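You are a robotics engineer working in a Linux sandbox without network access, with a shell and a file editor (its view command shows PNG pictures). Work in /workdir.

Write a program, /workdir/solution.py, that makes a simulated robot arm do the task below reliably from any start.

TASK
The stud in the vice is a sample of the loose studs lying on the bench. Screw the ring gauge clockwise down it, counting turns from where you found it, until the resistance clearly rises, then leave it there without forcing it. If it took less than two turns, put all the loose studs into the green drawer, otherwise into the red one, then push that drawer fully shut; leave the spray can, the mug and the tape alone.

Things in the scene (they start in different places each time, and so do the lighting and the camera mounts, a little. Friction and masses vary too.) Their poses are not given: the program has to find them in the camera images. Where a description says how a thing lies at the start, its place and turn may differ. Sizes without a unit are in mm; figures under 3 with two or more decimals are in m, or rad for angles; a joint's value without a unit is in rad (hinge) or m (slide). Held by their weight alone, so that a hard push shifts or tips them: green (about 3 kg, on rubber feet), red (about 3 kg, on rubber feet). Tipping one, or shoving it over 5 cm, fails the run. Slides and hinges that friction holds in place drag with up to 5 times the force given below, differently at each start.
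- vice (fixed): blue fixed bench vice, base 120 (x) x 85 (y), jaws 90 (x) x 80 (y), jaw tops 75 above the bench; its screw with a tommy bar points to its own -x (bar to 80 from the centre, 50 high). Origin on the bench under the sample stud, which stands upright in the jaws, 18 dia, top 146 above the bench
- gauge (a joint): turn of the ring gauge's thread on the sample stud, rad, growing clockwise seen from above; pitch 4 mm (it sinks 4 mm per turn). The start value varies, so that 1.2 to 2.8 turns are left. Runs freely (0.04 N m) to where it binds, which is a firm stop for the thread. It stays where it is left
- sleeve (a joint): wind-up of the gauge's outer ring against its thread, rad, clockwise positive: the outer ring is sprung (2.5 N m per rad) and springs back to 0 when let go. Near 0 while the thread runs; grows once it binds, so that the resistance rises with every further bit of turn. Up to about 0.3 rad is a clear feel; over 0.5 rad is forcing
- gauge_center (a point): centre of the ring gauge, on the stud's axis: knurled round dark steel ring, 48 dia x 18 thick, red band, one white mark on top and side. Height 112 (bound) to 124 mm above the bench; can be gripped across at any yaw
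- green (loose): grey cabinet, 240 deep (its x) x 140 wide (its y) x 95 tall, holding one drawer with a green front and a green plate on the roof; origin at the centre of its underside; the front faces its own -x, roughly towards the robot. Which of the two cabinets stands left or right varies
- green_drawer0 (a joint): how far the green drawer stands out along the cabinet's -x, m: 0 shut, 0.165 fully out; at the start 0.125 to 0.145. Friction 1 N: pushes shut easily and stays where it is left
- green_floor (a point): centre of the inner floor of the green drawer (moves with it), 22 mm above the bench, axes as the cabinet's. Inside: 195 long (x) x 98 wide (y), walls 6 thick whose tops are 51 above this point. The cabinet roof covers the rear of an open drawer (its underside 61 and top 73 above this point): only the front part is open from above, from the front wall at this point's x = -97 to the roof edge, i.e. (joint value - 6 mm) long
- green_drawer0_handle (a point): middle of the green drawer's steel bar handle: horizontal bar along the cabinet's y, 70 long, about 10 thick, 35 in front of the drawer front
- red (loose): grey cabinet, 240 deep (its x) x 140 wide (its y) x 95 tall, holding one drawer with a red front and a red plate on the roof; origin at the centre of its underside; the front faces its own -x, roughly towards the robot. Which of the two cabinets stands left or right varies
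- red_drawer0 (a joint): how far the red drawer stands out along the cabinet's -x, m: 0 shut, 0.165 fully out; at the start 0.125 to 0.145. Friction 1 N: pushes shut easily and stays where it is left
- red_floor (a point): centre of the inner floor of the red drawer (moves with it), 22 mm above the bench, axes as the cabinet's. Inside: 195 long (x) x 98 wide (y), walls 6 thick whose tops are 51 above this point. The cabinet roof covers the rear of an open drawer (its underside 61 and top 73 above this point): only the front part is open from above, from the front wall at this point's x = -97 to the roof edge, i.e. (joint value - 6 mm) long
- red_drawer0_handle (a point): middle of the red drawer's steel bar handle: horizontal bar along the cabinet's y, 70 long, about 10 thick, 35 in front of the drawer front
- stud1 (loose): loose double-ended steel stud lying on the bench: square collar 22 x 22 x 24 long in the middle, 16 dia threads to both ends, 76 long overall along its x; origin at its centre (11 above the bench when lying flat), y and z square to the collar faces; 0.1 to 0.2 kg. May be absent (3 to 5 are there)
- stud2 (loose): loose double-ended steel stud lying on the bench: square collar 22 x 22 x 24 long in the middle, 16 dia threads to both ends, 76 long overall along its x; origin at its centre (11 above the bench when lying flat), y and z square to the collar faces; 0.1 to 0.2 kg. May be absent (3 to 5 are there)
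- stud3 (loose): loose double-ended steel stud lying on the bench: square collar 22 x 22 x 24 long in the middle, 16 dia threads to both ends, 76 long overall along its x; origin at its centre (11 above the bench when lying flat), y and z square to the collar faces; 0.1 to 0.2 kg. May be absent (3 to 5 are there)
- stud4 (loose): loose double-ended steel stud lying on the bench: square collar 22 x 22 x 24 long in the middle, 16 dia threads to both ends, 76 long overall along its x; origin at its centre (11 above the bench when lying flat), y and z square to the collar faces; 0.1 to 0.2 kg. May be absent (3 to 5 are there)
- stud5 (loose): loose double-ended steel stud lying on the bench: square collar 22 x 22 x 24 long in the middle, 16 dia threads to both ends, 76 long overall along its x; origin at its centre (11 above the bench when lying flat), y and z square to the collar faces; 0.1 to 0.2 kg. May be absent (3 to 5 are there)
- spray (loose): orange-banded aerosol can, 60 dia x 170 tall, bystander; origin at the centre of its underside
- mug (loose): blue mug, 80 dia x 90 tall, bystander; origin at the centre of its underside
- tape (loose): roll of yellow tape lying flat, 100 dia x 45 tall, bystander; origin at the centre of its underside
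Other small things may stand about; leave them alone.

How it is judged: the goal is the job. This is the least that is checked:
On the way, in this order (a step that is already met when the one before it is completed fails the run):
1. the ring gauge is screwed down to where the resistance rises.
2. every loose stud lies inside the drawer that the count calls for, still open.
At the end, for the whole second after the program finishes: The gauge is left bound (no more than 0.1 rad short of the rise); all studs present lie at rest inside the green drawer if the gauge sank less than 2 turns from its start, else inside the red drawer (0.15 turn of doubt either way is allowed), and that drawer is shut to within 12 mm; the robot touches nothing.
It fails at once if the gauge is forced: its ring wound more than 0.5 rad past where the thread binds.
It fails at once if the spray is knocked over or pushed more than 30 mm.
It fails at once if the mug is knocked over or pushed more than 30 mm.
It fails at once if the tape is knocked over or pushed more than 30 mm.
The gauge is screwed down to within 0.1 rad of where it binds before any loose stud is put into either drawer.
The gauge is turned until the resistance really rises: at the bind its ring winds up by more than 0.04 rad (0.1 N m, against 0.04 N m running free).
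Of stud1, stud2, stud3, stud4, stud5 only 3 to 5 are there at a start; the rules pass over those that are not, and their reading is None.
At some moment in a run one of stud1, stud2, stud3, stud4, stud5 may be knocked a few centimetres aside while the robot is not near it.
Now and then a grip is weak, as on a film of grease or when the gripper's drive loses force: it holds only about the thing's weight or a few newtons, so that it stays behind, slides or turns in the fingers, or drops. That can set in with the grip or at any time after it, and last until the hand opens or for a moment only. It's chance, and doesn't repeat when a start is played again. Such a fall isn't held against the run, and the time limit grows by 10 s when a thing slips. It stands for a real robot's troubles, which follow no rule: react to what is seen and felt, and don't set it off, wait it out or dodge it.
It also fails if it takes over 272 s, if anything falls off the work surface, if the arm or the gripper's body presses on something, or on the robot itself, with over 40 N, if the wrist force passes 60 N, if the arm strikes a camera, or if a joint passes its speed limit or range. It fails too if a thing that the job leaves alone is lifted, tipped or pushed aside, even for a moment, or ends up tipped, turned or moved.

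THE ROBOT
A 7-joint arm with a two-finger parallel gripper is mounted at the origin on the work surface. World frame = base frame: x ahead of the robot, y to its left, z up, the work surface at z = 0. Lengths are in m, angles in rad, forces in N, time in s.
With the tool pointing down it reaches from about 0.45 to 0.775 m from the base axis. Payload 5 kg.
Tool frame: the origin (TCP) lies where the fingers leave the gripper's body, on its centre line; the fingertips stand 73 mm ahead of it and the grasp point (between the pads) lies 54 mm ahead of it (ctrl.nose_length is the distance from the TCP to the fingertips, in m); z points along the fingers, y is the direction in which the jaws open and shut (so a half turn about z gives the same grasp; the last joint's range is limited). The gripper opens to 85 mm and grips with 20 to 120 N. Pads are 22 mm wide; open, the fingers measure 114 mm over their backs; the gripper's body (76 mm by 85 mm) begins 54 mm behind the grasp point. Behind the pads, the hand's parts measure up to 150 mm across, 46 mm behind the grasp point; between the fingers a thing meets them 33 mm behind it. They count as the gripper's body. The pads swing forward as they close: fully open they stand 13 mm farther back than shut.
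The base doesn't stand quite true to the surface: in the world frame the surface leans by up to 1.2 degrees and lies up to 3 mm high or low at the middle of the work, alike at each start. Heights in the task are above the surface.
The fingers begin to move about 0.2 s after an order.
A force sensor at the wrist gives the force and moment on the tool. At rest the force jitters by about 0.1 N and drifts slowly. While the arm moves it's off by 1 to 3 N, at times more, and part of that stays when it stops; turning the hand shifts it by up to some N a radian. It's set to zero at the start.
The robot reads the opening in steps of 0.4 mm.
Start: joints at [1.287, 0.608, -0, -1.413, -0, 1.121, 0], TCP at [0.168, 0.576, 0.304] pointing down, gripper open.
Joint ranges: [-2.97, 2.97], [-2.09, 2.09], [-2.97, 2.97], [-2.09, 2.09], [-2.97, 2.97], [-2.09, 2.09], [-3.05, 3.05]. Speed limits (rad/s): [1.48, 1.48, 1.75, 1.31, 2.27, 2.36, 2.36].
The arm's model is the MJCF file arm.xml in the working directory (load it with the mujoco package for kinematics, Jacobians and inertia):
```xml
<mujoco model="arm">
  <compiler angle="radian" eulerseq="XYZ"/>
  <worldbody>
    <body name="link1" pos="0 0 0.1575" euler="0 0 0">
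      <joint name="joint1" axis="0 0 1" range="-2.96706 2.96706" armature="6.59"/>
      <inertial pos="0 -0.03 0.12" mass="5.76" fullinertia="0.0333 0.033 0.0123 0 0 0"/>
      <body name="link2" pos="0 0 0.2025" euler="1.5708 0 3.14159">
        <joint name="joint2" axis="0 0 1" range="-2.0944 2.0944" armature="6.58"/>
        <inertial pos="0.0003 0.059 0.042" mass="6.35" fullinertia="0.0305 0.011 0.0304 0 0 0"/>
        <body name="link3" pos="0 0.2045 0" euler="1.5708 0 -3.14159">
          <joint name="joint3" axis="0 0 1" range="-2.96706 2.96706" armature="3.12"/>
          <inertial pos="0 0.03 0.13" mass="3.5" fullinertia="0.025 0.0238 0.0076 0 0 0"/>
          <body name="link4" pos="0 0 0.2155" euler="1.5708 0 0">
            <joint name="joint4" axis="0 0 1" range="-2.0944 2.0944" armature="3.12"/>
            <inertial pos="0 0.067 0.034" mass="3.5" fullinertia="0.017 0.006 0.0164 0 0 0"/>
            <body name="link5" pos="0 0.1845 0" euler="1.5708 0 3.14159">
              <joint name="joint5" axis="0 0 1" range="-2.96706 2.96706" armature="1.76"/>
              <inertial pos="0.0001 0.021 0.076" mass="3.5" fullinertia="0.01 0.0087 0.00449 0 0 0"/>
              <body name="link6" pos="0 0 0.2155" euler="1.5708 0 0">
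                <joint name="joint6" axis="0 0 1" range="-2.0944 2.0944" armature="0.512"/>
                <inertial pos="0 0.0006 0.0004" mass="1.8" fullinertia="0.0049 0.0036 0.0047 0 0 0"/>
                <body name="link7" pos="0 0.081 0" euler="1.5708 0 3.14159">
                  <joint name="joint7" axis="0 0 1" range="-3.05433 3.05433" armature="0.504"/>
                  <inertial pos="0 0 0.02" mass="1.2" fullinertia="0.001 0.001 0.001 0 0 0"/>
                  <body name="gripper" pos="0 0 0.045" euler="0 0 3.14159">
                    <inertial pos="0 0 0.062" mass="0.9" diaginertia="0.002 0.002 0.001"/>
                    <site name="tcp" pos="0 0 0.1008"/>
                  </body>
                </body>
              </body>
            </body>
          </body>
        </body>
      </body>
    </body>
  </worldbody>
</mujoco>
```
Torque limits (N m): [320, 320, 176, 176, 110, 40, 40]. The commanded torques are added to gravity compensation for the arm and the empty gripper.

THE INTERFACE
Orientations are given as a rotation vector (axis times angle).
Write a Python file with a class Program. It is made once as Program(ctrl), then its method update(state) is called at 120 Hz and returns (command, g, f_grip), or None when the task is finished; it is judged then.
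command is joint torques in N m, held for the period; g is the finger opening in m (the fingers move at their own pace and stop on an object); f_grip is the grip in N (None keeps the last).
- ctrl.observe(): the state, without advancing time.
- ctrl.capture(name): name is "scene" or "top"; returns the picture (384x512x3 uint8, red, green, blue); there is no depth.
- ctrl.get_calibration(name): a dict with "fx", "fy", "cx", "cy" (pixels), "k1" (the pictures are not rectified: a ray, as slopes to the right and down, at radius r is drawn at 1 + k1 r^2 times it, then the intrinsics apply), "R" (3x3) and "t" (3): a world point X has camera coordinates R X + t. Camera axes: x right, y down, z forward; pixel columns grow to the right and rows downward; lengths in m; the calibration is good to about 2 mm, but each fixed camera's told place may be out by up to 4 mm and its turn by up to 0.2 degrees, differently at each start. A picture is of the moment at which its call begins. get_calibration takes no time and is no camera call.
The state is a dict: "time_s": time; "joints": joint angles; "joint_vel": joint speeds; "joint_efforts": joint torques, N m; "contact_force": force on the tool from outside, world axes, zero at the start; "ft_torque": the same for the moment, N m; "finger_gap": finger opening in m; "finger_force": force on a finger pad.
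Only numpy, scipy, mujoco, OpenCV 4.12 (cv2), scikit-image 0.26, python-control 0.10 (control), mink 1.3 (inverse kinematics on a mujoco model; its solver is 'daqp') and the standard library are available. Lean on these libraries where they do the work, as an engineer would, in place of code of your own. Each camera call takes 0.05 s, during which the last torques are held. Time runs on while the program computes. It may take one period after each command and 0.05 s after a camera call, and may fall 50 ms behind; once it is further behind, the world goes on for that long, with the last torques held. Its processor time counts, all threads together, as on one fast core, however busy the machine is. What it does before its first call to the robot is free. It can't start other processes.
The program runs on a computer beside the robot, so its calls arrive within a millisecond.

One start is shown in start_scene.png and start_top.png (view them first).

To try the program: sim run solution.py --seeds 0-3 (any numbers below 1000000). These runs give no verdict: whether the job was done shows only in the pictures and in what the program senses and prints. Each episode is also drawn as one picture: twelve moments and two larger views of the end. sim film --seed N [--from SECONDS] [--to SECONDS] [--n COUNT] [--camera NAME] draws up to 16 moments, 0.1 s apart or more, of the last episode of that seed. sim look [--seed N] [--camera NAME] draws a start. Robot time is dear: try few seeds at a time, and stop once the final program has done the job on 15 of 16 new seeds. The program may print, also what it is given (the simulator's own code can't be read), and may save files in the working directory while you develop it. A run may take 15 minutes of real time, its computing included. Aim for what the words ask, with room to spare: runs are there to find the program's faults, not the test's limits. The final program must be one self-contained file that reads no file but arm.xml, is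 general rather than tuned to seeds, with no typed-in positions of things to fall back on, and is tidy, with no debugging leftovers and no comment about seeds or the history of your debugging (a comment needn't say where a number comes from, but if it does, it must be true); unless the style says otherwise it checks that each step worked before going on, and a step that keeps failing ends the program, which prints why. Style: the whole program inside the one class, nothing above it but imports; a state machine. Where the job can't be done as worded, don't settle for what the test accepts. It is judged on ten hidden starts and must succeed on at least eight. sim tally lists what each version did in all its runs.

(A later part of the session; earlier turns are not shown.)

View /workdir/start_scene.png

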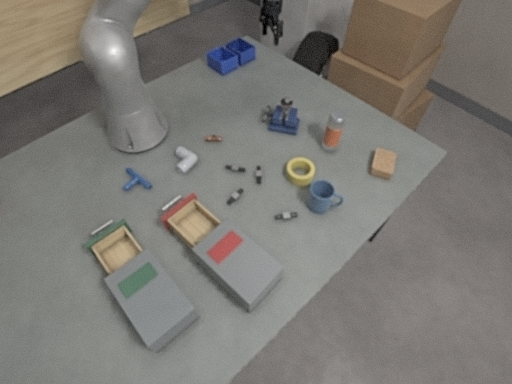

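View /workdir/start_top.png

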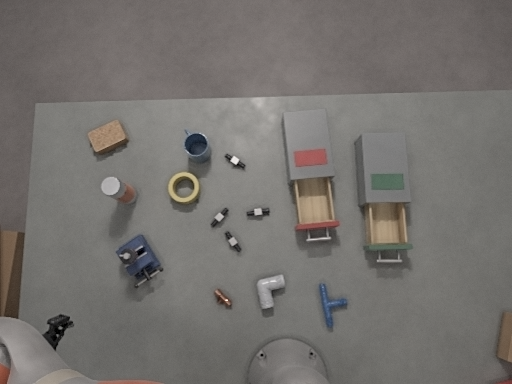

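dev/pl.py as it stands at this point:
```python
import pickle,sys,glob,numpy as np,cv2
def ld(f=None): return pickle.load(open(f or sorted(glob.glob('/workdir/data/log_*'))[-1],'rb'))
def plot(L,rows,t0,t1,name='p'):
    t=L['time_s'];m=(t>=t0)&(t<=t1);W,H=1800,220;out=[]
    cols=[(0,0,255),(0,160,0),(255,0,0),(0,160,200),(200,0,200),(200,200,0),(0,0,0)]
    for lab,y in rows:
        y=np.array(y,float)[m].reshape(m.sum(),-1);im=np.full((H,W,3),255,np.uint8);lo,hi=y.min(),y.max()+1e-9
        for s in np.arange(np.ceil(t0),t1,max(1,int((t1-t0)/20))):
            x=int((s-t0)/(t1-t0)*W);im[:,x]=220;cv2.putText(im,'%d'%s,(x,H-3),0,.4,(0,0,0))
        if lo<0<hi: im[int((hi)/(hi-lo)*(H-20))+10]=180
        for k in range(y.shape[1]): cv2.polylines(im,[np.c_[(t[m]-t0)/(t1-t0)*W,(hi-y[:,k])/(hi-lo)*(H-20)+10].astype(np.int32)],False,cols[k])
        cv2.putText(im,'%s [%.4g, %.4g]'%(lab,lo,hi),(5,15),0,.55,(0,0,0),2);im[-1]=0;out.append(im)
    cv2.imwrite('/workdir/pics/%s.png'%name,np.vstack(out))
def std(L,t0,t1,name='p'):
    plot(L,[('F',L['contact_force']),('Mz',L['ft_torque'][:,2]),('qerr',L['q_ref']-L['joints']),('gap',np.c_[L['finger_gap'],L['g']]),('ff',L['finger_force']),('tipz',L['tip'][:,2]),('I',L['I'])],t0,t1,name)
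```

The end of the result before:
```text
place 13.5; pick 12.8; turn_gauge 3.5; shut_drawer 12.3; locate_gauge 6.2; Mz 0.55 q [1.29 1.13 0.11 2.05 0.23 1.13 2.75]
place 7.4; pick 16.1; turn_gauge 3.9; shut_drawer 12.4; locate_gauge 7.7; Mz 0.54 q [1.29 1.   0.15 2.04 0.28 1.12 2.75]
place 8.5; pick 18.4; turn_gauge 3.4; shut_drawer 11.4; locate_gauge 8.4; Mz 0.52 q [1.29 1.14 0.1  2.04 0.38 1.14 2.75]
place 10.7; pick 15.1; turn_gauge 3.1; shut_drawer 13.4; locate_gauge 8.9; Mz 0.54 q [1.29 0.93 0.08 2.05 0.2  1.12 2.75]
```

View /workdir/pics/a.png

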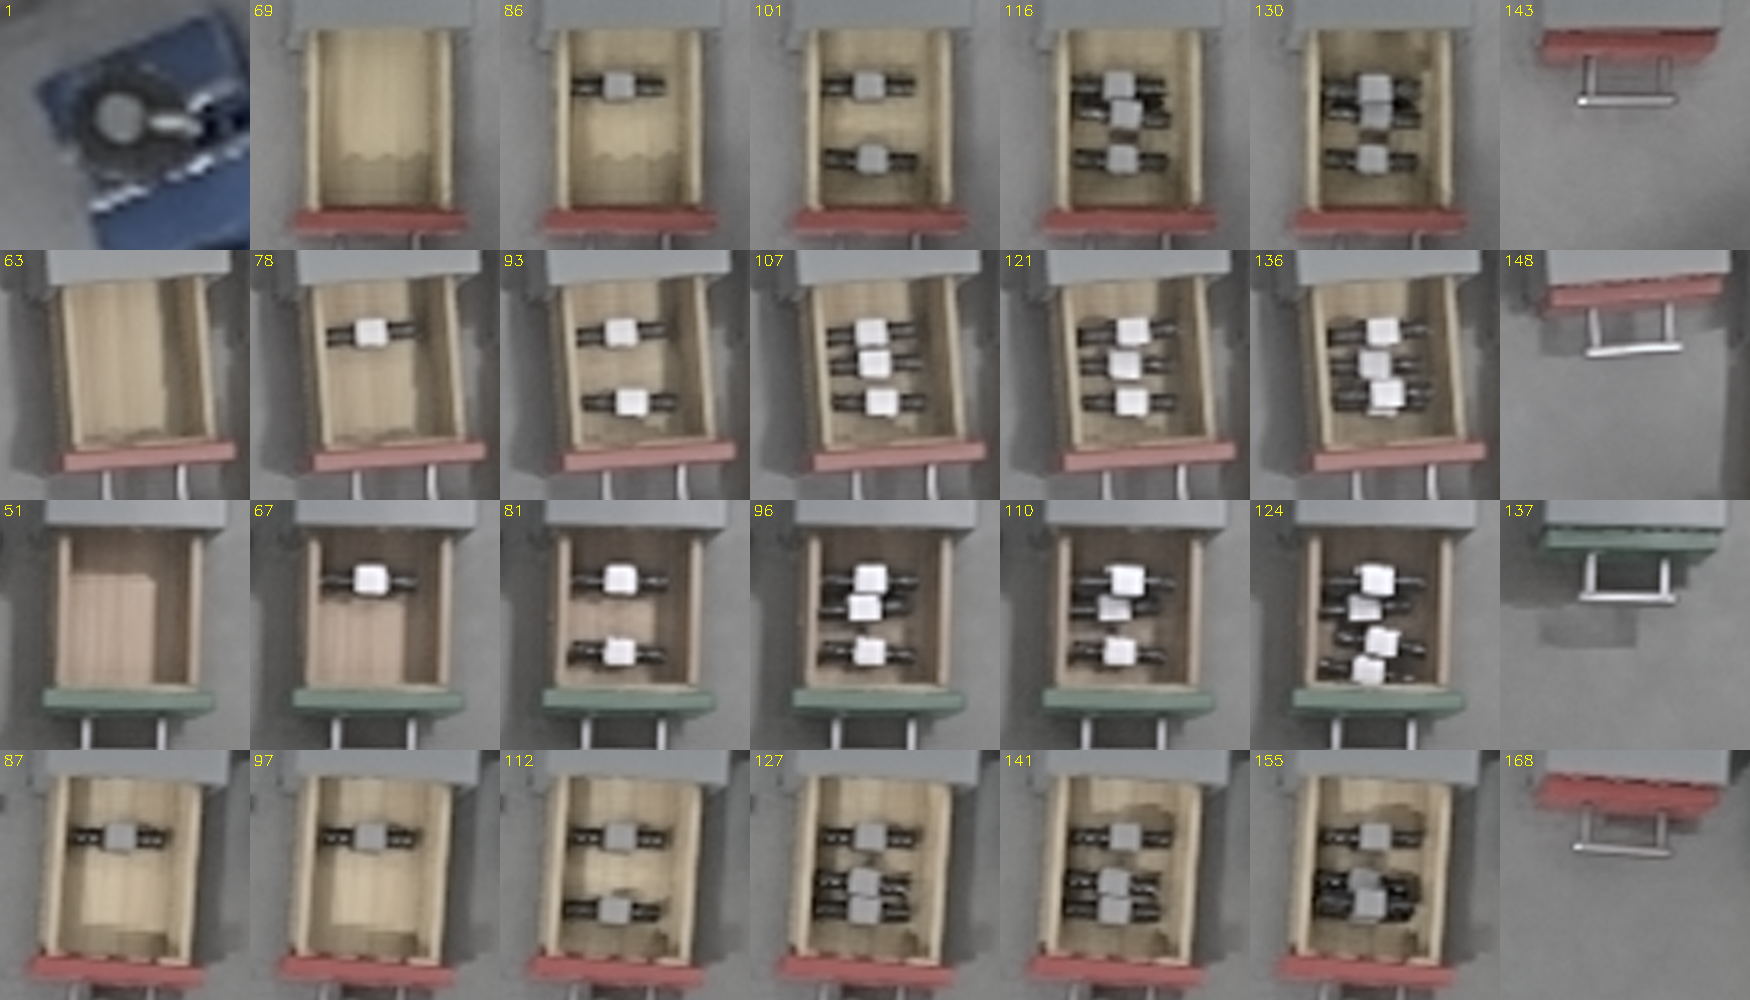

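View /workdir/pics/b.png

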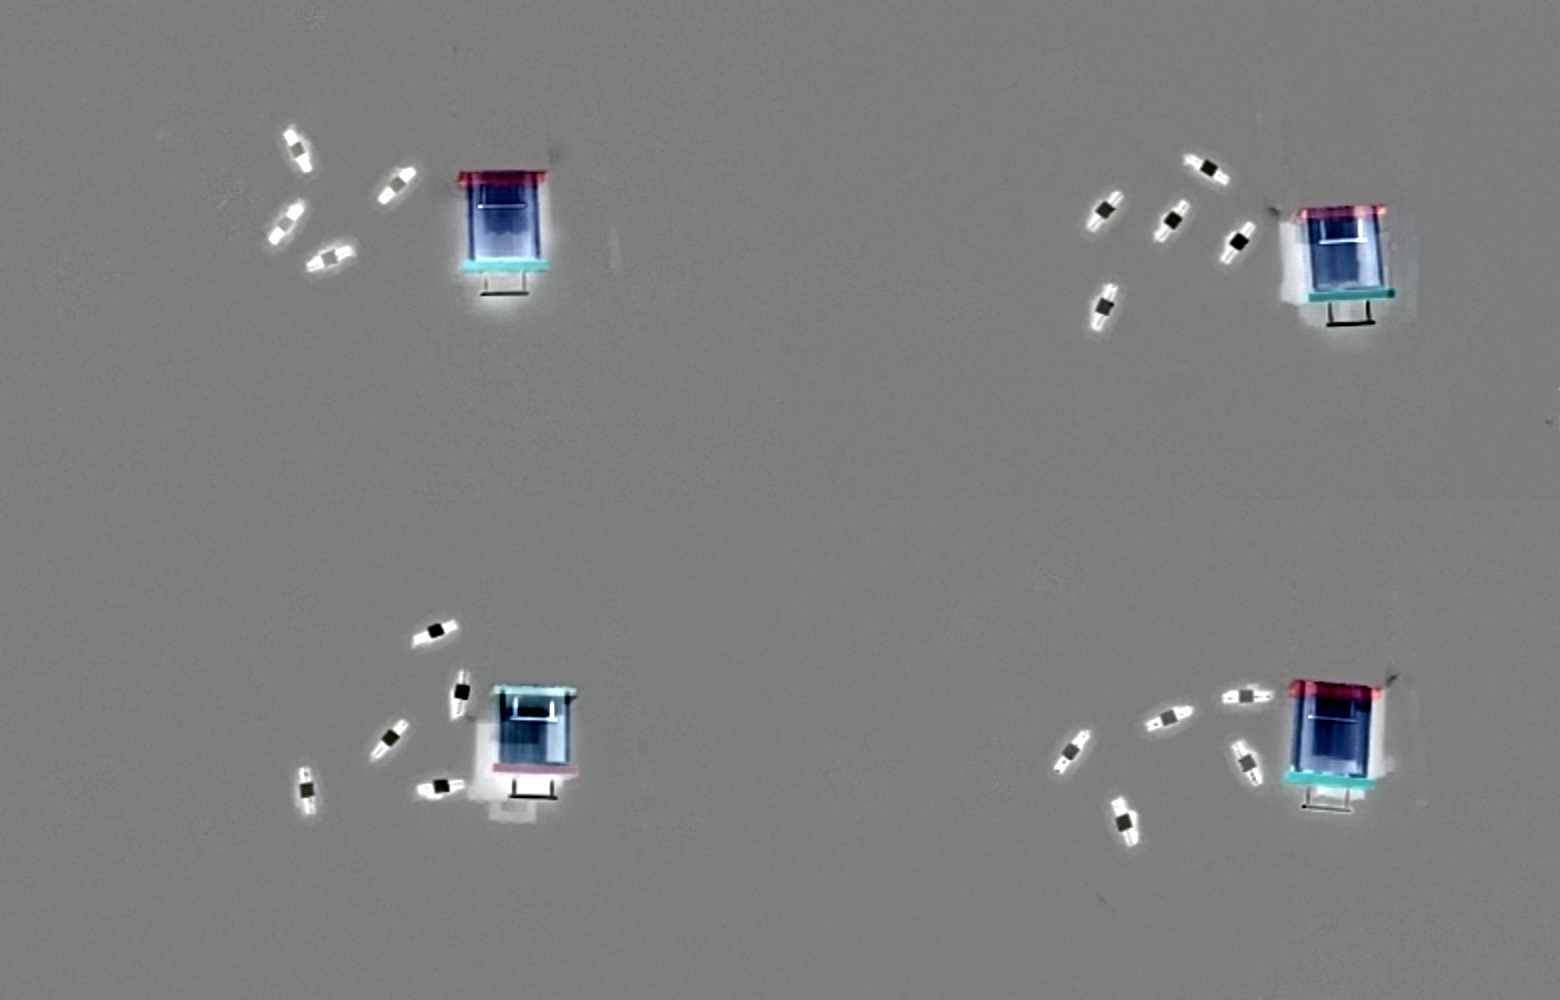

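```bash
cd /workdir/dev; python - <<'E'
from pl import *
L=ld()['L'];t=L['time_s']
for a in (67.0,92.2):
    m=np.nonzero((t>a)&(t<a+1.4))[0][::8];print(np.c_[t[m],L['finger_gap'][m]*1e3,L['finger_force'][m],L['tip'][m,2]*1e3].round(1).T)
E
cd ..; md5sum solution.py; sim run solution.py --seeds 2000-2007 | grep -v "let go of a stud about [0-9] mm" | tee dev/f1.txt
```

```text
[[67.  67.1 67.1 67.2 67.3 67.3 67.4 67.5 67.5 67.6 67.7 67.7 67.8 67.9
  67.9 68.  68.1 68.1 68.2 68.3 68.3]
 [46.  46.  46.  46.  46.  46.  37.7 27.9 21.1 21.1 21.1 21.1 21.9 21.9
  21.9 21.9 13.9  3.4  0.   0.   0. ]
 [ 0.   0.   0.   0.   0.   0.   0.   0.  44.  45.  45.  44.8  9.8  6.6
   5.3  2.8  0.   0.   0.   0.   0. ]
 [ 2.3  6.1  6.2  6.2  6.3  6.3  6.3  6.3  6.5  6.5  6.5  6.5  7.  10.1
  15.8 22.5 29.1 35.1 38.7 39.8 39.9]]
[[92.2 92.3 92.3 92.4 92.5 92.5 92.6 92.7 92.7 92.8 92.9 92.9 93.  93.1
  93.1 93.2 93.3 93.3 93.4 93.5 93.5]
 [46.  46.  46.  46.  46.  44.5 35.1 25.3 21.1 21.1 21.1 21.1 21.9 21.9
  21.9 21.5 11.3  1.1  0.   0.   0. ]
 [ 0.   0.   0.   0.   0.   0.   0.   0.  44.  45.4 45.4 44.3  9.5  7.3
   5.6  2.6  0.   0.   0.   0.   0. ]
 [ 5.6  8.3  8.2  8.3  8.3  8.3  8.3  8.3  8.6  8.5  8.5  8.5  9.6 13.4
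  19.5 26.1 32.6 37.8 40.4 40.9 40.9]]
9fbc790799dfee604710b566e13219f8  solution.py
seed 2000: ran (140.63 s, 2.93 s of it while the program computed)
  peaks (forces smoothed over 0.04 s; joint_speed as a share of its limit): {'wrist_N': 13.99, 'joint_speed': 0.72}
  printed:
    [  1.5 s] found the vice, both cabinets and 5 studs
    [ 36.7 s] the resistance rose to 0.52 N m
    [ 45.1 s] bound after 1.62 turns (1.62 by the wrist, 1.61 by depth): the studs go into the green drawer
    [ 96.3 s] let go of a stud about 22 mm above its place
    [127.7 s] 5 studs are in the drawer and none is left outside
    [139.3 s] done: the green drawer is shut (seen -2 mm out)
seed 2001: ran (135.12 s, 2.73 s of it while the program computed)
  peaks (forces smoothed over 0.04 s; joint_speed as a share of its limit): {'wrist_N': 14.06, 'joint_speed': 0.72}
  printed:
    [  1.5 s] found the vice, both cabinets and 4 studs
    [ 44.5 s] the resistance rose to 0.52 N m
    [ 51.0 s] bound after 1.99 turns (1.99 by the wrist, 1.98 by depth): the studs go into the green drawer
    [103.3 s] let go of a stud about 22 mm above its place
    [122.7 s] 4 studs are in the drawer and none is left outside
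    [133.8 s] done: the green drawer is shut (seen -2 mm out)
seed 2002: ran (151.96 s, 3.41 s of it while the program computed)
  peaks (forces smoothed over 0.04 s; joint_speed as a share of its limit): {'wrist_N': 14.33, 'joint_speed': 0.72}
  printed:
    [  1.5 s] found the vice, both cabinets and 5 studs
    [ 45.8 s] the resistance rose to 0.52 N m
    [ 52.9 s] bound after 2.16 turns (2.16 by the wrist, 2.14 by depth): the studs go into the red drawer
    [105.6 s] let go of a stud about 22 mm above its place
    [138.6 s] 5 studs are in the drawer and none is left outside
    [150.7 s] done: the red drawer is shut (seen -3 mm out)
seed 2003: ran (140.38 s, 2.9 s of it while the program computed)
  peaks (forces smoothed over 0.04 s; joint_speed as a share of its limit): {'wrist_N': 14.39, 'joint_speed': 0.72}
  printed:
    [  1.5 s] found the vice, both cabinets and 4 studs
    [ 47.2 s] the resistance rose to 0.53 N m
    [ 55.6 s] bound after 2.50 turns (2.50 by the wrist, 2.49 by depth): the studs go into the red drawer
    [107.9 s] let go of a stud about 22 mm above its place
    [127.7 s] 4 studs are in the drawer and none is left outside
    [139.1 s] done: the red drawer is shut (seen -3 mm out)
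seed 2004: ran (123.61 s, 1.88 s of it while the program computed)
  peaks (forces smoothed over 0.04 s; joint_speed as a share of its limit): {'wrist_N': 13.63, 'joint_speed': 0.72}
  printed:
    [  1.4 s] found the vice, both cabinets and 3 studs
    [ 47.6 s] the resistance rose to 0.52 N m
    [ 56.4 s] bound after 2.54 turns (2.54 by the wrist, 2.54 by depth): the studs go into the red drawer
    [106.9 s] let go of a stud about 22 mm above its place
    [110.5 s] 3 studs are in the drawer and none is left outside
    [122.3 s] done: the red drawer is shut (seen -1 mm out)
seed 2005: ran (116.37 s, 2.42 s of it while the program computed)
  peaks (forces smoothed over 0.04 s; joint_speed as a share of its limit): {'wrist_N': 13.75, 'joint_speed': 0.72}
  printed:
    [  1.5 s] found the vice, both cabinets and 3 studs
    [ 43.2 s] the resistance rose to 0.52 N m
    [ 49.0 s] bound after 1.75 turns (1.75 by the wrist, 1.74 by depth): the studs go into the green drawer
    [ 99.1 s] let go of a stud about 22 mm above its place
    [102.9 s] 3 studs are in the drawer and none is left outside
    [115.1 s] done: the green drawer is shut (seen -3 mm out)
seed 2006: ran (136.6 s, 2.92 s of it while the program computed)
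  peaks (forces smoothed over 0.04 s; joint_speed as a share of its limit): {'wrist_N': 14.34, 'joint_speed': 0.72}
  printed:
    [  1.5 s] found the vice, both cabinets and 3 studs
    [ 35.4 s] the resistance rose to 0.52 N m
    [ 42.8 s] bound after 1.37 turns (1.37 by the wrist, 1.36 by depth): the studs go into the green drawer
    [ 73.9 s] the stud slipped out of the fingers
    [103.1 s] a stud had to be drawn clear first
    [119.1 s] let go of a stud about 12 mm above its place
    [123.0 s] 3 studs are in the drawer and none is left outside
    [135.3 s] done: the green drawer is shut (seen -3 mm out)
seed 2007: ran (111.23 s, 2.08 s of it while the program computed)
  peaks (forces smoothed over 0.04 s; joint_speed as a share of its limit): {'wrist_N': 13.82, 'joint_speed': 0.72}
  printed:
    [  1.5 s] found the vice, both cabinets and 3 studs
    [ 35.6 s] the resistance rose to 0.53 N m
    [ 43.1 s] bound after 1.40 turns (1.40 by the wrist, 1.39 by depth): the studs go into the green drawer
    [ 94.2 s] let go of a stud about 22 mm above its place
    [ 97.9 s] 3 studs are in the drawer and none is left outside
    [109.9 s] done: the green drawer is shut (seen -3 mm out)
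seed 2000 drawn, picture: /workdir/pics/film_87_2000.png
seed 2001 drawn, picture: /workdir/pics/film_87_2001.png
seed 2002 drawn, picture: /workdir/pics/film_87_2002.png
seed 2003 drawn, picture: /workdir/pics/film_87_2003.png
seed 2004 drawn, picture: /workdir/pics/film_87_2004.png
seed 2005 drawn, picture: /workdir/pics/film_87_2005.png
seed 2006 drawn, picture: /workdir/pics/film_87_2006.png
seed 2007 drawn, picture: /workdir/pics/film_87_2007.png
8 run
```

```bash
cd /workdir; sim run solution.py --seeds 2008-2015 | grep -v "let go of a stud about [0-9] mm" | tee dev/f2.txt; python - <<'E'
import cv2,glob,numpy as np
T=[]
for s in range(2000,2016):
    im=cv2.imread(glob.glob('pics/film_*_%d.png'%s)[0])
    a=cv2.resize(im[20:225,40:300],(456,360));b=im[725:1085,60:560]
    t=np.hstack([a,b]);cv2.putText(t,str(s),(5,25),0,.8,(0,255,255),2);T.append(t)
for k in (0,1): cv2.imwrite('pics/end%d.png'%k,np.vstack([np.hstack(T[8*k+i:8*k+i+2]) for i in range(0,8,2)]))
E
```

View /workdir/pics/end0.png

View /workdir/pics/end1.png

```text
seed 2008: ran (112.82 s, 2.23 s of it while the program computed)
  peaks (forces smoothed over 0.04 s; joint_speed as a share of its limit): {'wrist_N': 13.22, 'joint_speed': 0.72}
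  printed:
    [  1.5 s] found the vice, both cabinets and 3 studs
    [ 36.1 s] the resistance rose to 0.52 N m
    [ 43.6 s] bound after 1.42 turns (1.42 by the wrist, 1.41 by depth): the studs go into the green drawer
    [ 96.4 s] let go of a stud about 20 mm above its place
    [ 99.8 s] 3 studs are in the drawer and none is left outside
    [111.5 s] done: the green drawer is shut (seen -1 mm out)
seed 2009: ran (138.12 s, 3.13 s of it while the program computed)
  peaks (forces smoothed over 0.04 s; joint_speed as a share of its limit): {'wrist_N': 13.91, 'joint_speed': 0.72}
  printed:
    [  1.5 s] found the vice, both cabinets and 4 studs
    [ 36.3 s] the resistance rose to 0.53 N m
    [ 44.2 s] bound after 1.48 turns (1.48 by the wrist, 1.47 by depth): the studs go into the green drawer
    [ 91.3 s] the stud slipped out of the fingers
    [106.1 s] let go of a stud about 22 mm above its place
    [125.1 s] 4 studs are in the drawer and none is left outside
    [136.8 s] done: the green drawer is shut (seen -3 mm out)
seed 2010: ran (112.99 s, 2.17 s of it while the program computed)
  peaks (forces smoothed over 0.04 s; joint_speed as a share of its limit): {'wrist_N': 14.19, 'joint_speed': 0.72}
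  printed:
    [  1.5 s] found the vice, both cabinets and 3 studs
    [ 36.1 s] the resistance rose to 0.53 N m
    [ 43.8 s] bound after 1.46 turns (1.46 by the wrist, 1.45 by depth): the studs go into the green drawer
    [ 95.0 s] let go of a stud about 22 mm above its place
    [ 98.8 s] 3 studs are in the drawer and none is left outside
    [111.7 s] done: the green drawer is shut (seen -2 mm out)
seed 2011: ran (149.72 s, 2.81 s of it while the program computed)
  peaks (forces smoothed over 0.04 s; joint_speed as a share of its limit): {'wrist_N': 13.46, 'joint_speed': 0.72}
  printed:
    [  1.5 s] found the vice, both cabinets and 4 studs
    [ 47.6 s] the resistance rose to 0.52 N m
    [ 56.2 s] bound after 2.51 turns (2.51 by the wrist, 2.49 by depth): the studs go into the red drawer
    [ 87.0 s] the stud slipped out of the fingers
    [119.6 s] let go of a stud about 22 mm above its place
    [137.5 s] 4 studs are in the drawer and none is left outside
    [148.4 s] done: the red drawer is shut (seen -1 mm out)
seed 2012: ran (141.18 s, 3.05 s of it while the program computed)
  peaks (forces smoothed over 0.04 s; joint_speed as a share of its limit): {'wrist_N': 13.5, 'joint_speed': 0.72}
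  printed:
    [  1.4 s] found the vice, both cabinets and 3 studs
    [ 47.5 s] the resistance rose to 0.53 N m
    [ 56.1 s] bound after 2.57 turns (2.57 by the wrist, 2.56 by depth): the studs go into the red drawer
    [ 96.5 s] a stud is missing and isn't to be seen
    [108.0 s] a stud had to be drawn clear first
    [123.8 s] let go of a stud about 22 mm above its place
    [127.7 s] 3 studs are in the drawer and none is left outside
    [139.9 s] done: the red drawer is shut (seen -3 mm out)
seed 2013: ran (138.24 s, 3.54 s of it while the program computed)
  peaks (forces smoothed over 0.04 s; joint_speed as a share of its limit): {'wrist_N': 13.5, 'joint_speed': 0.72}
  printed:
    [  1.5 s] found the vice, both cabinets and 4 studs
    [ 44.1 s] the resistance rose to 0.52 N m
    [ 50.4 s] bound after 1.92 turns (1.92 by the wrist, 1.90 by depth): the studs go into the green drawer
    [104.2 s] let go of a stud about 12 mm above its place
    [123.4 s] there is no room for the hand round any stud
    [125.2 s] 4 studs are in the drawer and none is left outside
    [136.9 s] done: the green drawer is shut (seen -6 mm out)
seed 2014: ran (136.09 s, 3.52 s of it while the program computed)
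  peaks (forces smoothed over 0.04 s; joint_speed as a share of its limit): {'wrist_N': 8.47, 'joint_speed': 0.72}
  printed:
    [  1.4 s] found the vice, both cabinets and 5 studs
    [ 53.9 s] the resistance rose to 0.52 N m
    [ 59.7 s] bound after 2.63 turns (2.63 by the wrist, 2.61 by depth): the studs go into the red drawer
    [111.0 s] let go of a stud about 22 mm above its place
    [129.4 s] a stud is missing and isn't to be seen
    [131.2 s] a stud is missing and isn't to be seen
    [133.0 s] a stud is missing and isn't to be seen
    [134.8 s] a stud is missing and isn't to be seen
    [134.8 s] stopping: finding a stud failed 4 times (a stud is missing and isn't to be seen)
seed 2015: ran (165.11 s, 3.46 s of it while the program computed)
  peaks (forces smoothed over 0.04 s; joint_speed as a share of its limit): {'wrist_N': 13.29, 'joint_speed': 0.72}
  printed:
    [  1.5 s] found the vice, both cabinets and 5 studs
    [ 45.4 s] the resistance rose to 0.52 N m
    [ 52.5 s] bound after 2.17 turns (2.17 by the wrist, 2.16 by depth): the studs go into the red drawer
    [107.3 s] let go of a stud about 22 mm above its place
    [117.1 s] the stud slipped out of the fingers
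    [152.3 s] 5 studs are in the drawer and none is left outside
    [163.8 s] done: the red drawer is shut (seen -1 mm out)
seed 2008 drawn, picture: /workdir/pics/film_95_2008.png
seed 2009 drawn, picture: /workdir/pics/film_95_2009.png
seed 2010 drawn, picture: /workdir/pics/film_95_2010.png
seed 2011 drawn, picture: /workdir/pics/film_95_2011.png
seed 2012 drawn, picture: /workdir/pics/film_95_2012.png
seed 2013 drawn, picture: /workdir/pics/film_95_2013.png
seed 2014 drawn, picture: /workdir/pics/film_95_2014.png
seed 2015 drawn, picture: /workdir/pics/film_95_2015.png
8 run
```

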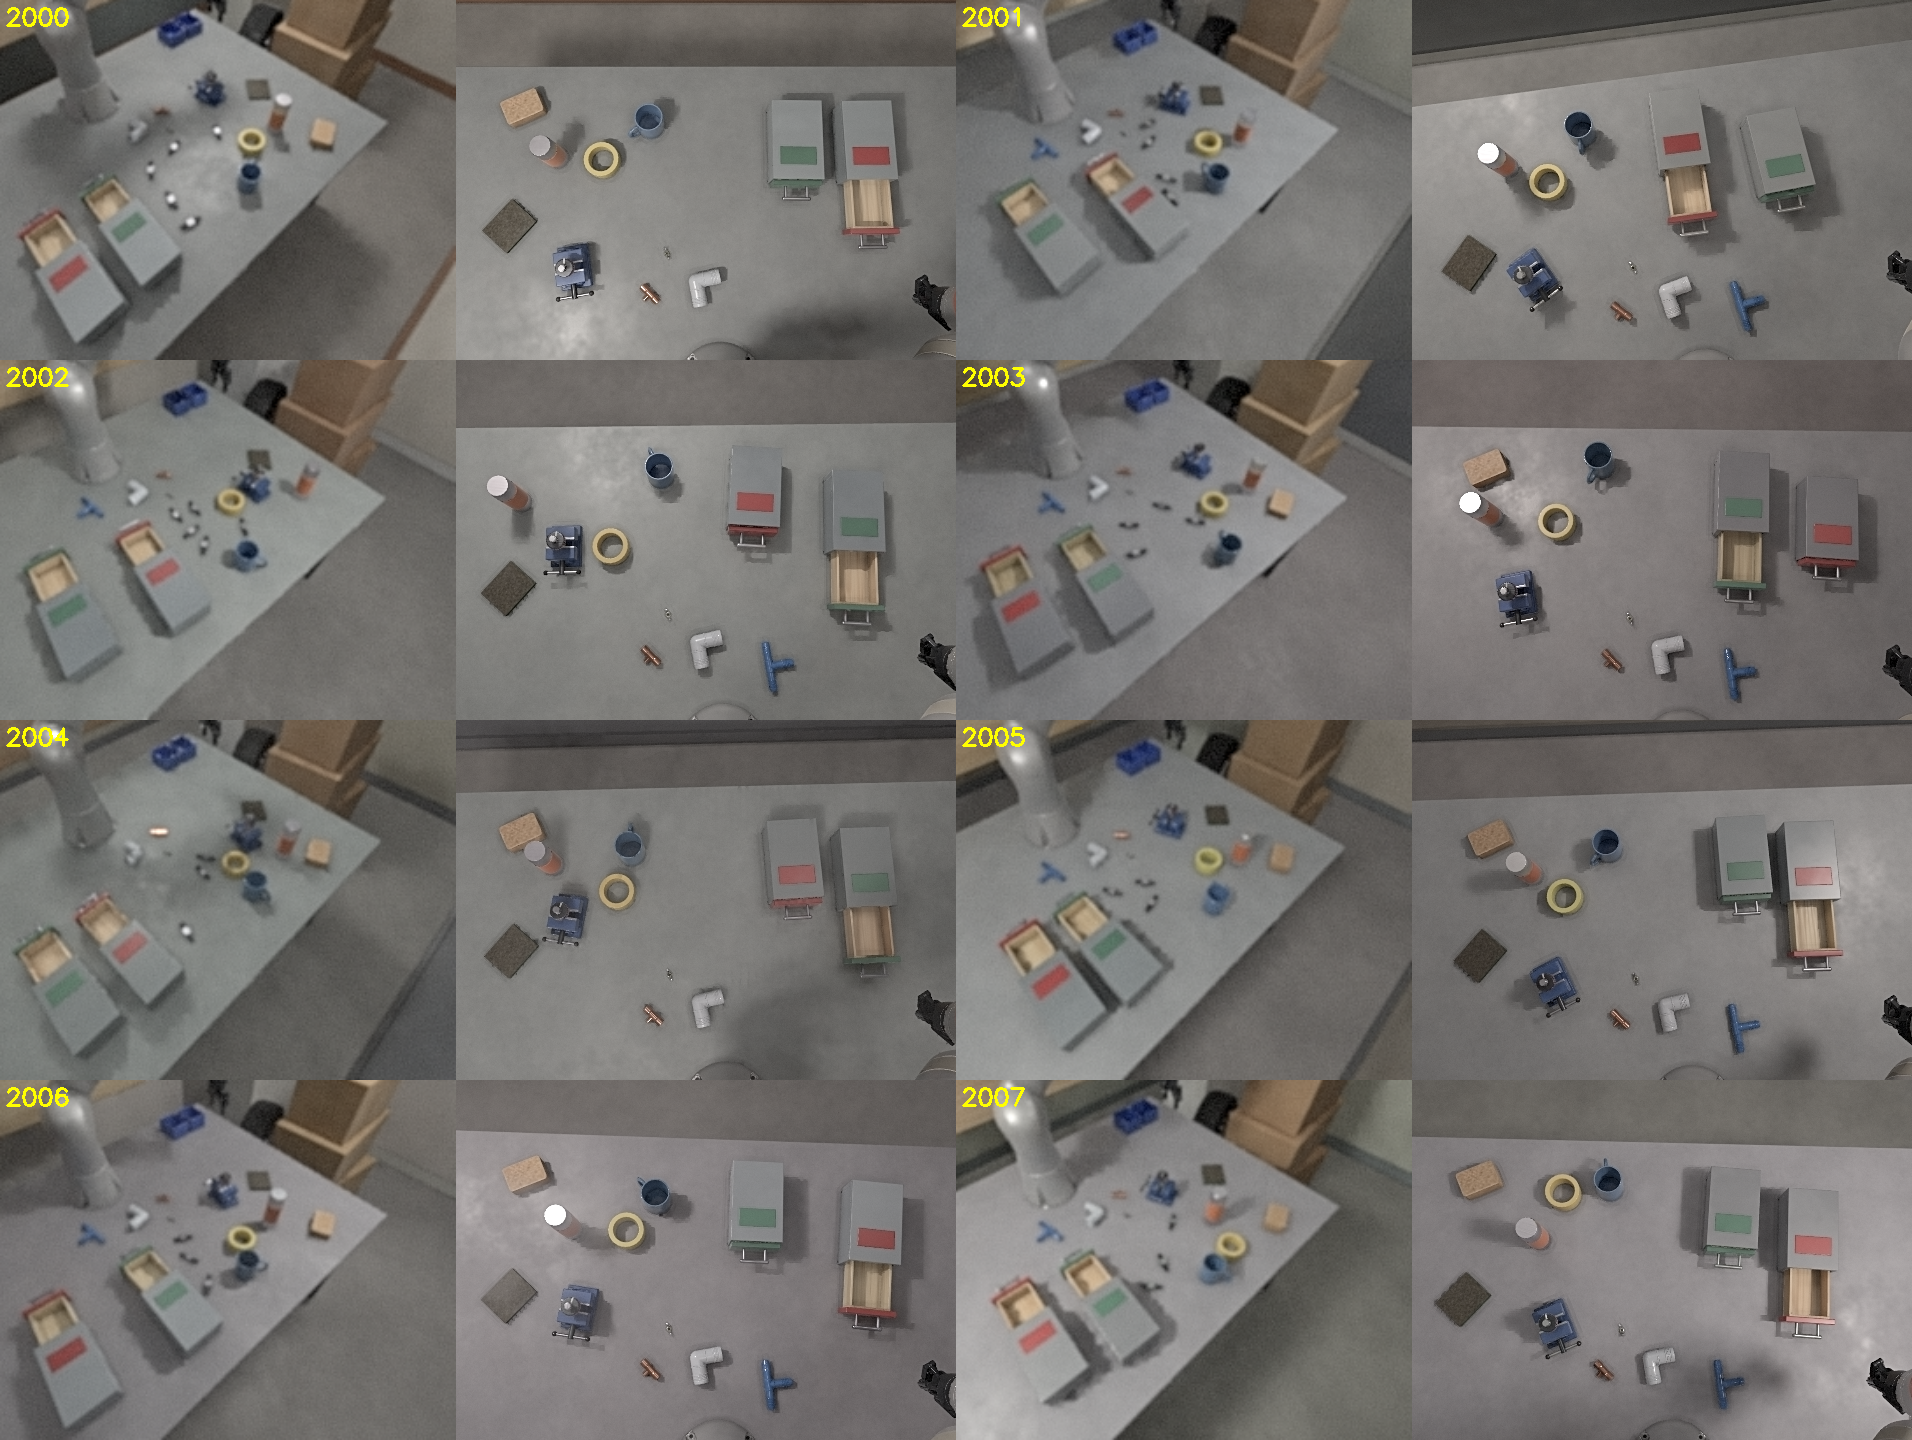

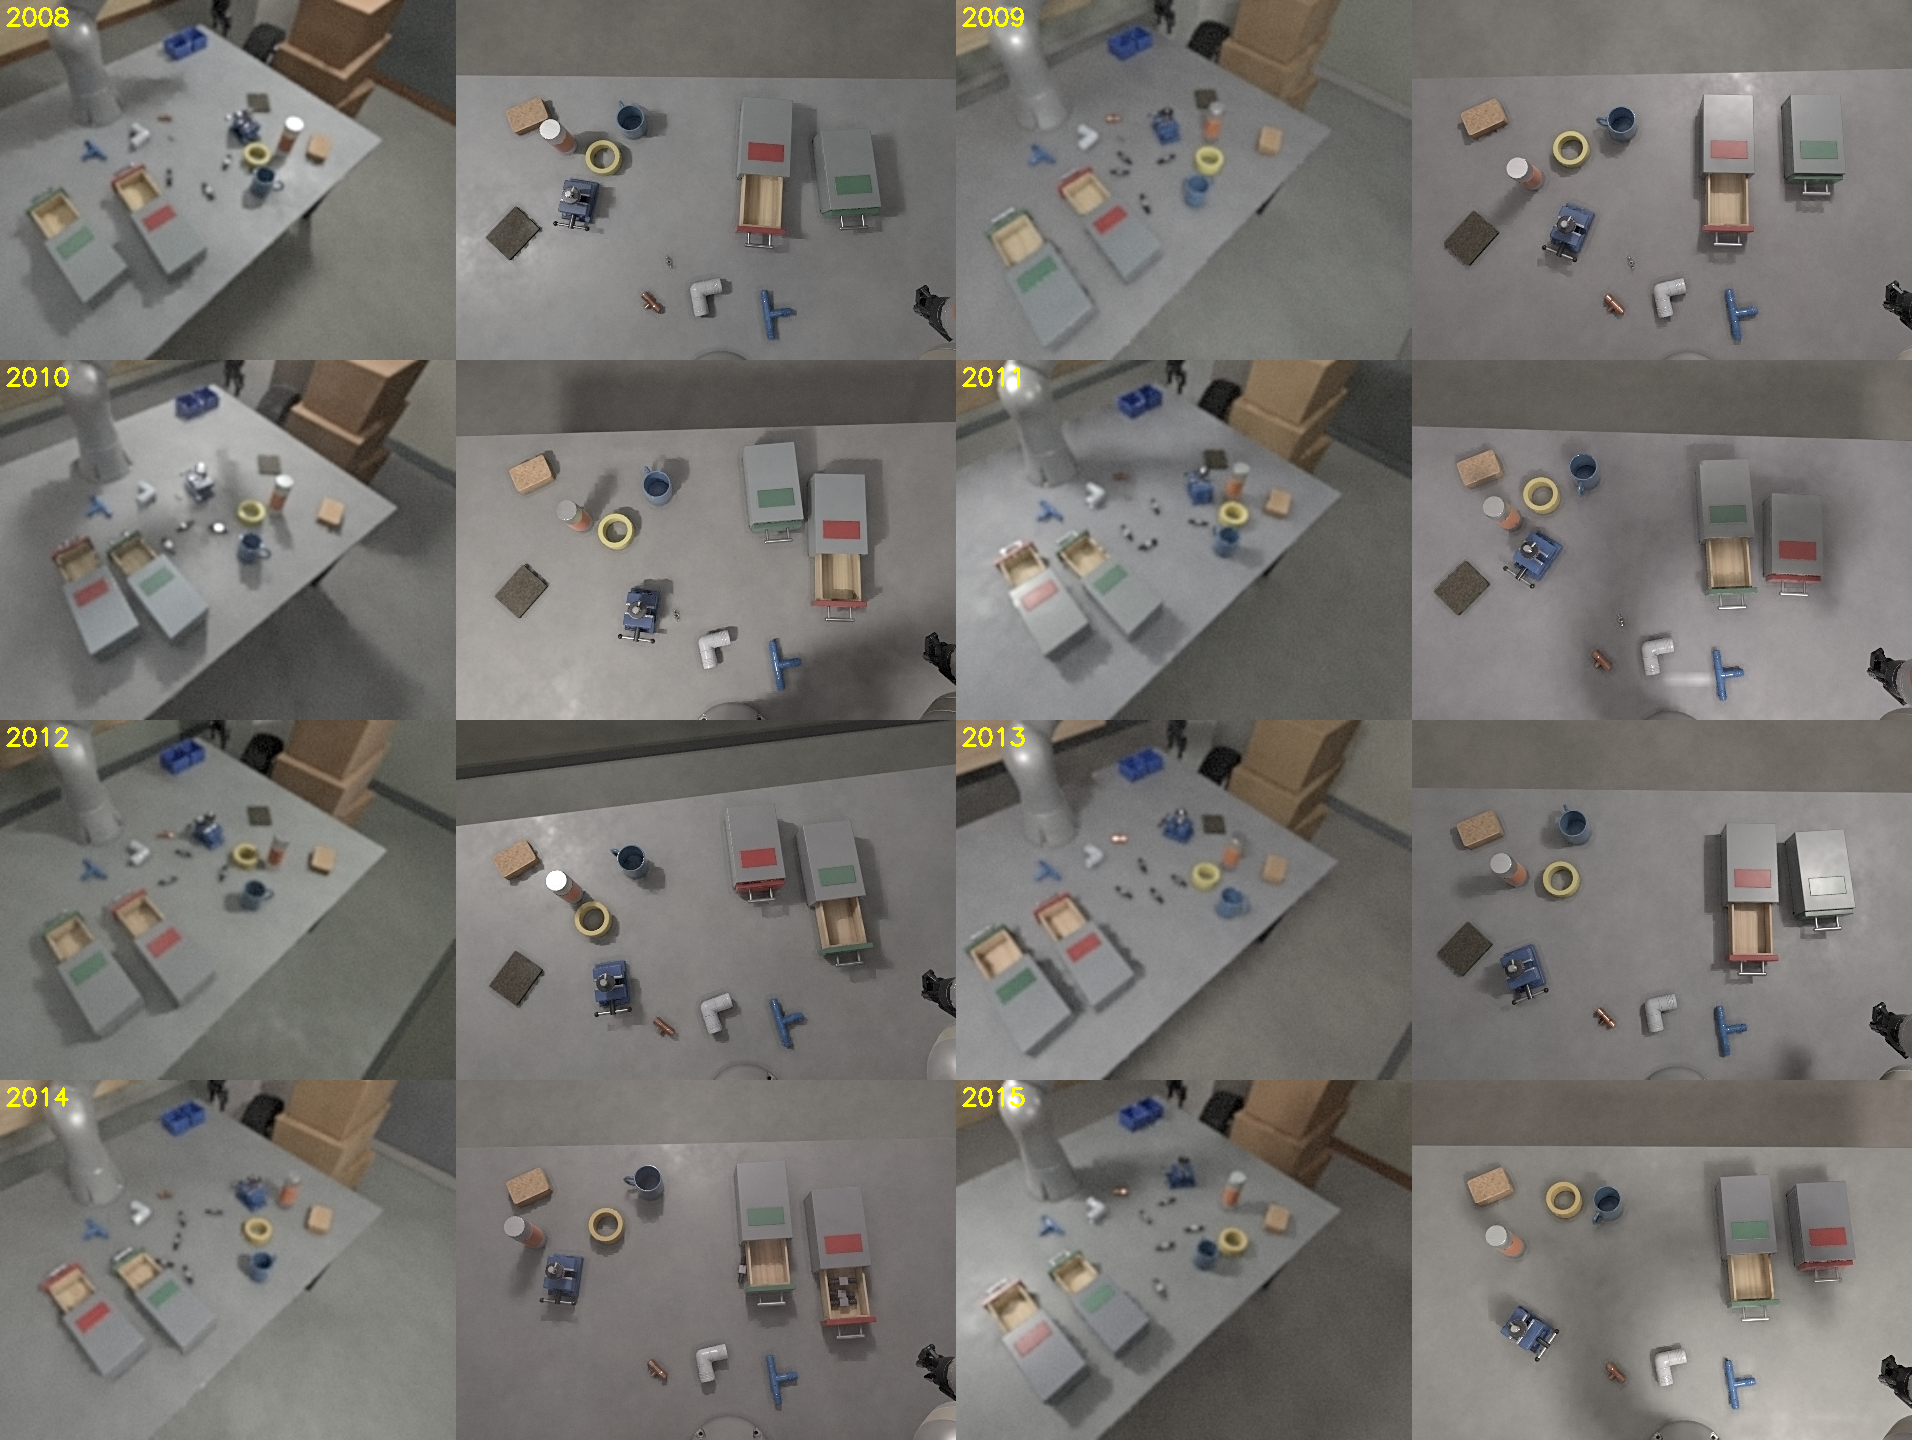

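```bash
cd /workdir; for s in 2006 2012 2014; do sim film --seed $s --camera top --n 16; done; sim tally solution.py; md5sum solution.py
```

```text
picture: /workdir/pics/part_0_2006.png
picture: /workdir/pics/part_1_2012.png
picture: /workdir/pics/part_2_2014.png
version 1, dev/grab.py: 60 runs, on seeds 0-59; peak wrist force 0 N, highest fall 0 mm, largest shift of a thing to be left alone 0 mm
version 2, dev/logrun.py: 13 runs, on seeds 0,3,7,14-15,20,22,33,46,1001; peak wrist force 32 N, highest fall 12 mm, largest shift of a thing to be left alone 0 mm
version 3, dev/force.py: 2 runs, on seeds 8,10; peak wrist force 13 N, highest fall 58 mm, largest shift of a thing to be left alone 0 mm
version 4, solution.py: 4 runs, on seeds 1000-1003; peak wrist force 18 N, highest fall 37 mm, largest shift of a thing to be left alone 0 mm
version 5, solution.py as it stands: 16 runs, on seeds 2000-2015; peak wrist force 14 N, highest fall 13 mm, largest shift of a thing to be left alone 5 mm
9fbc790799dfee604710b566e13219f8  solution.py
```

View /workdir/pics/part_1_2012.png

View /workdir/pics/part_0_2006.png

View /workdir/pics/part_2_2014.png

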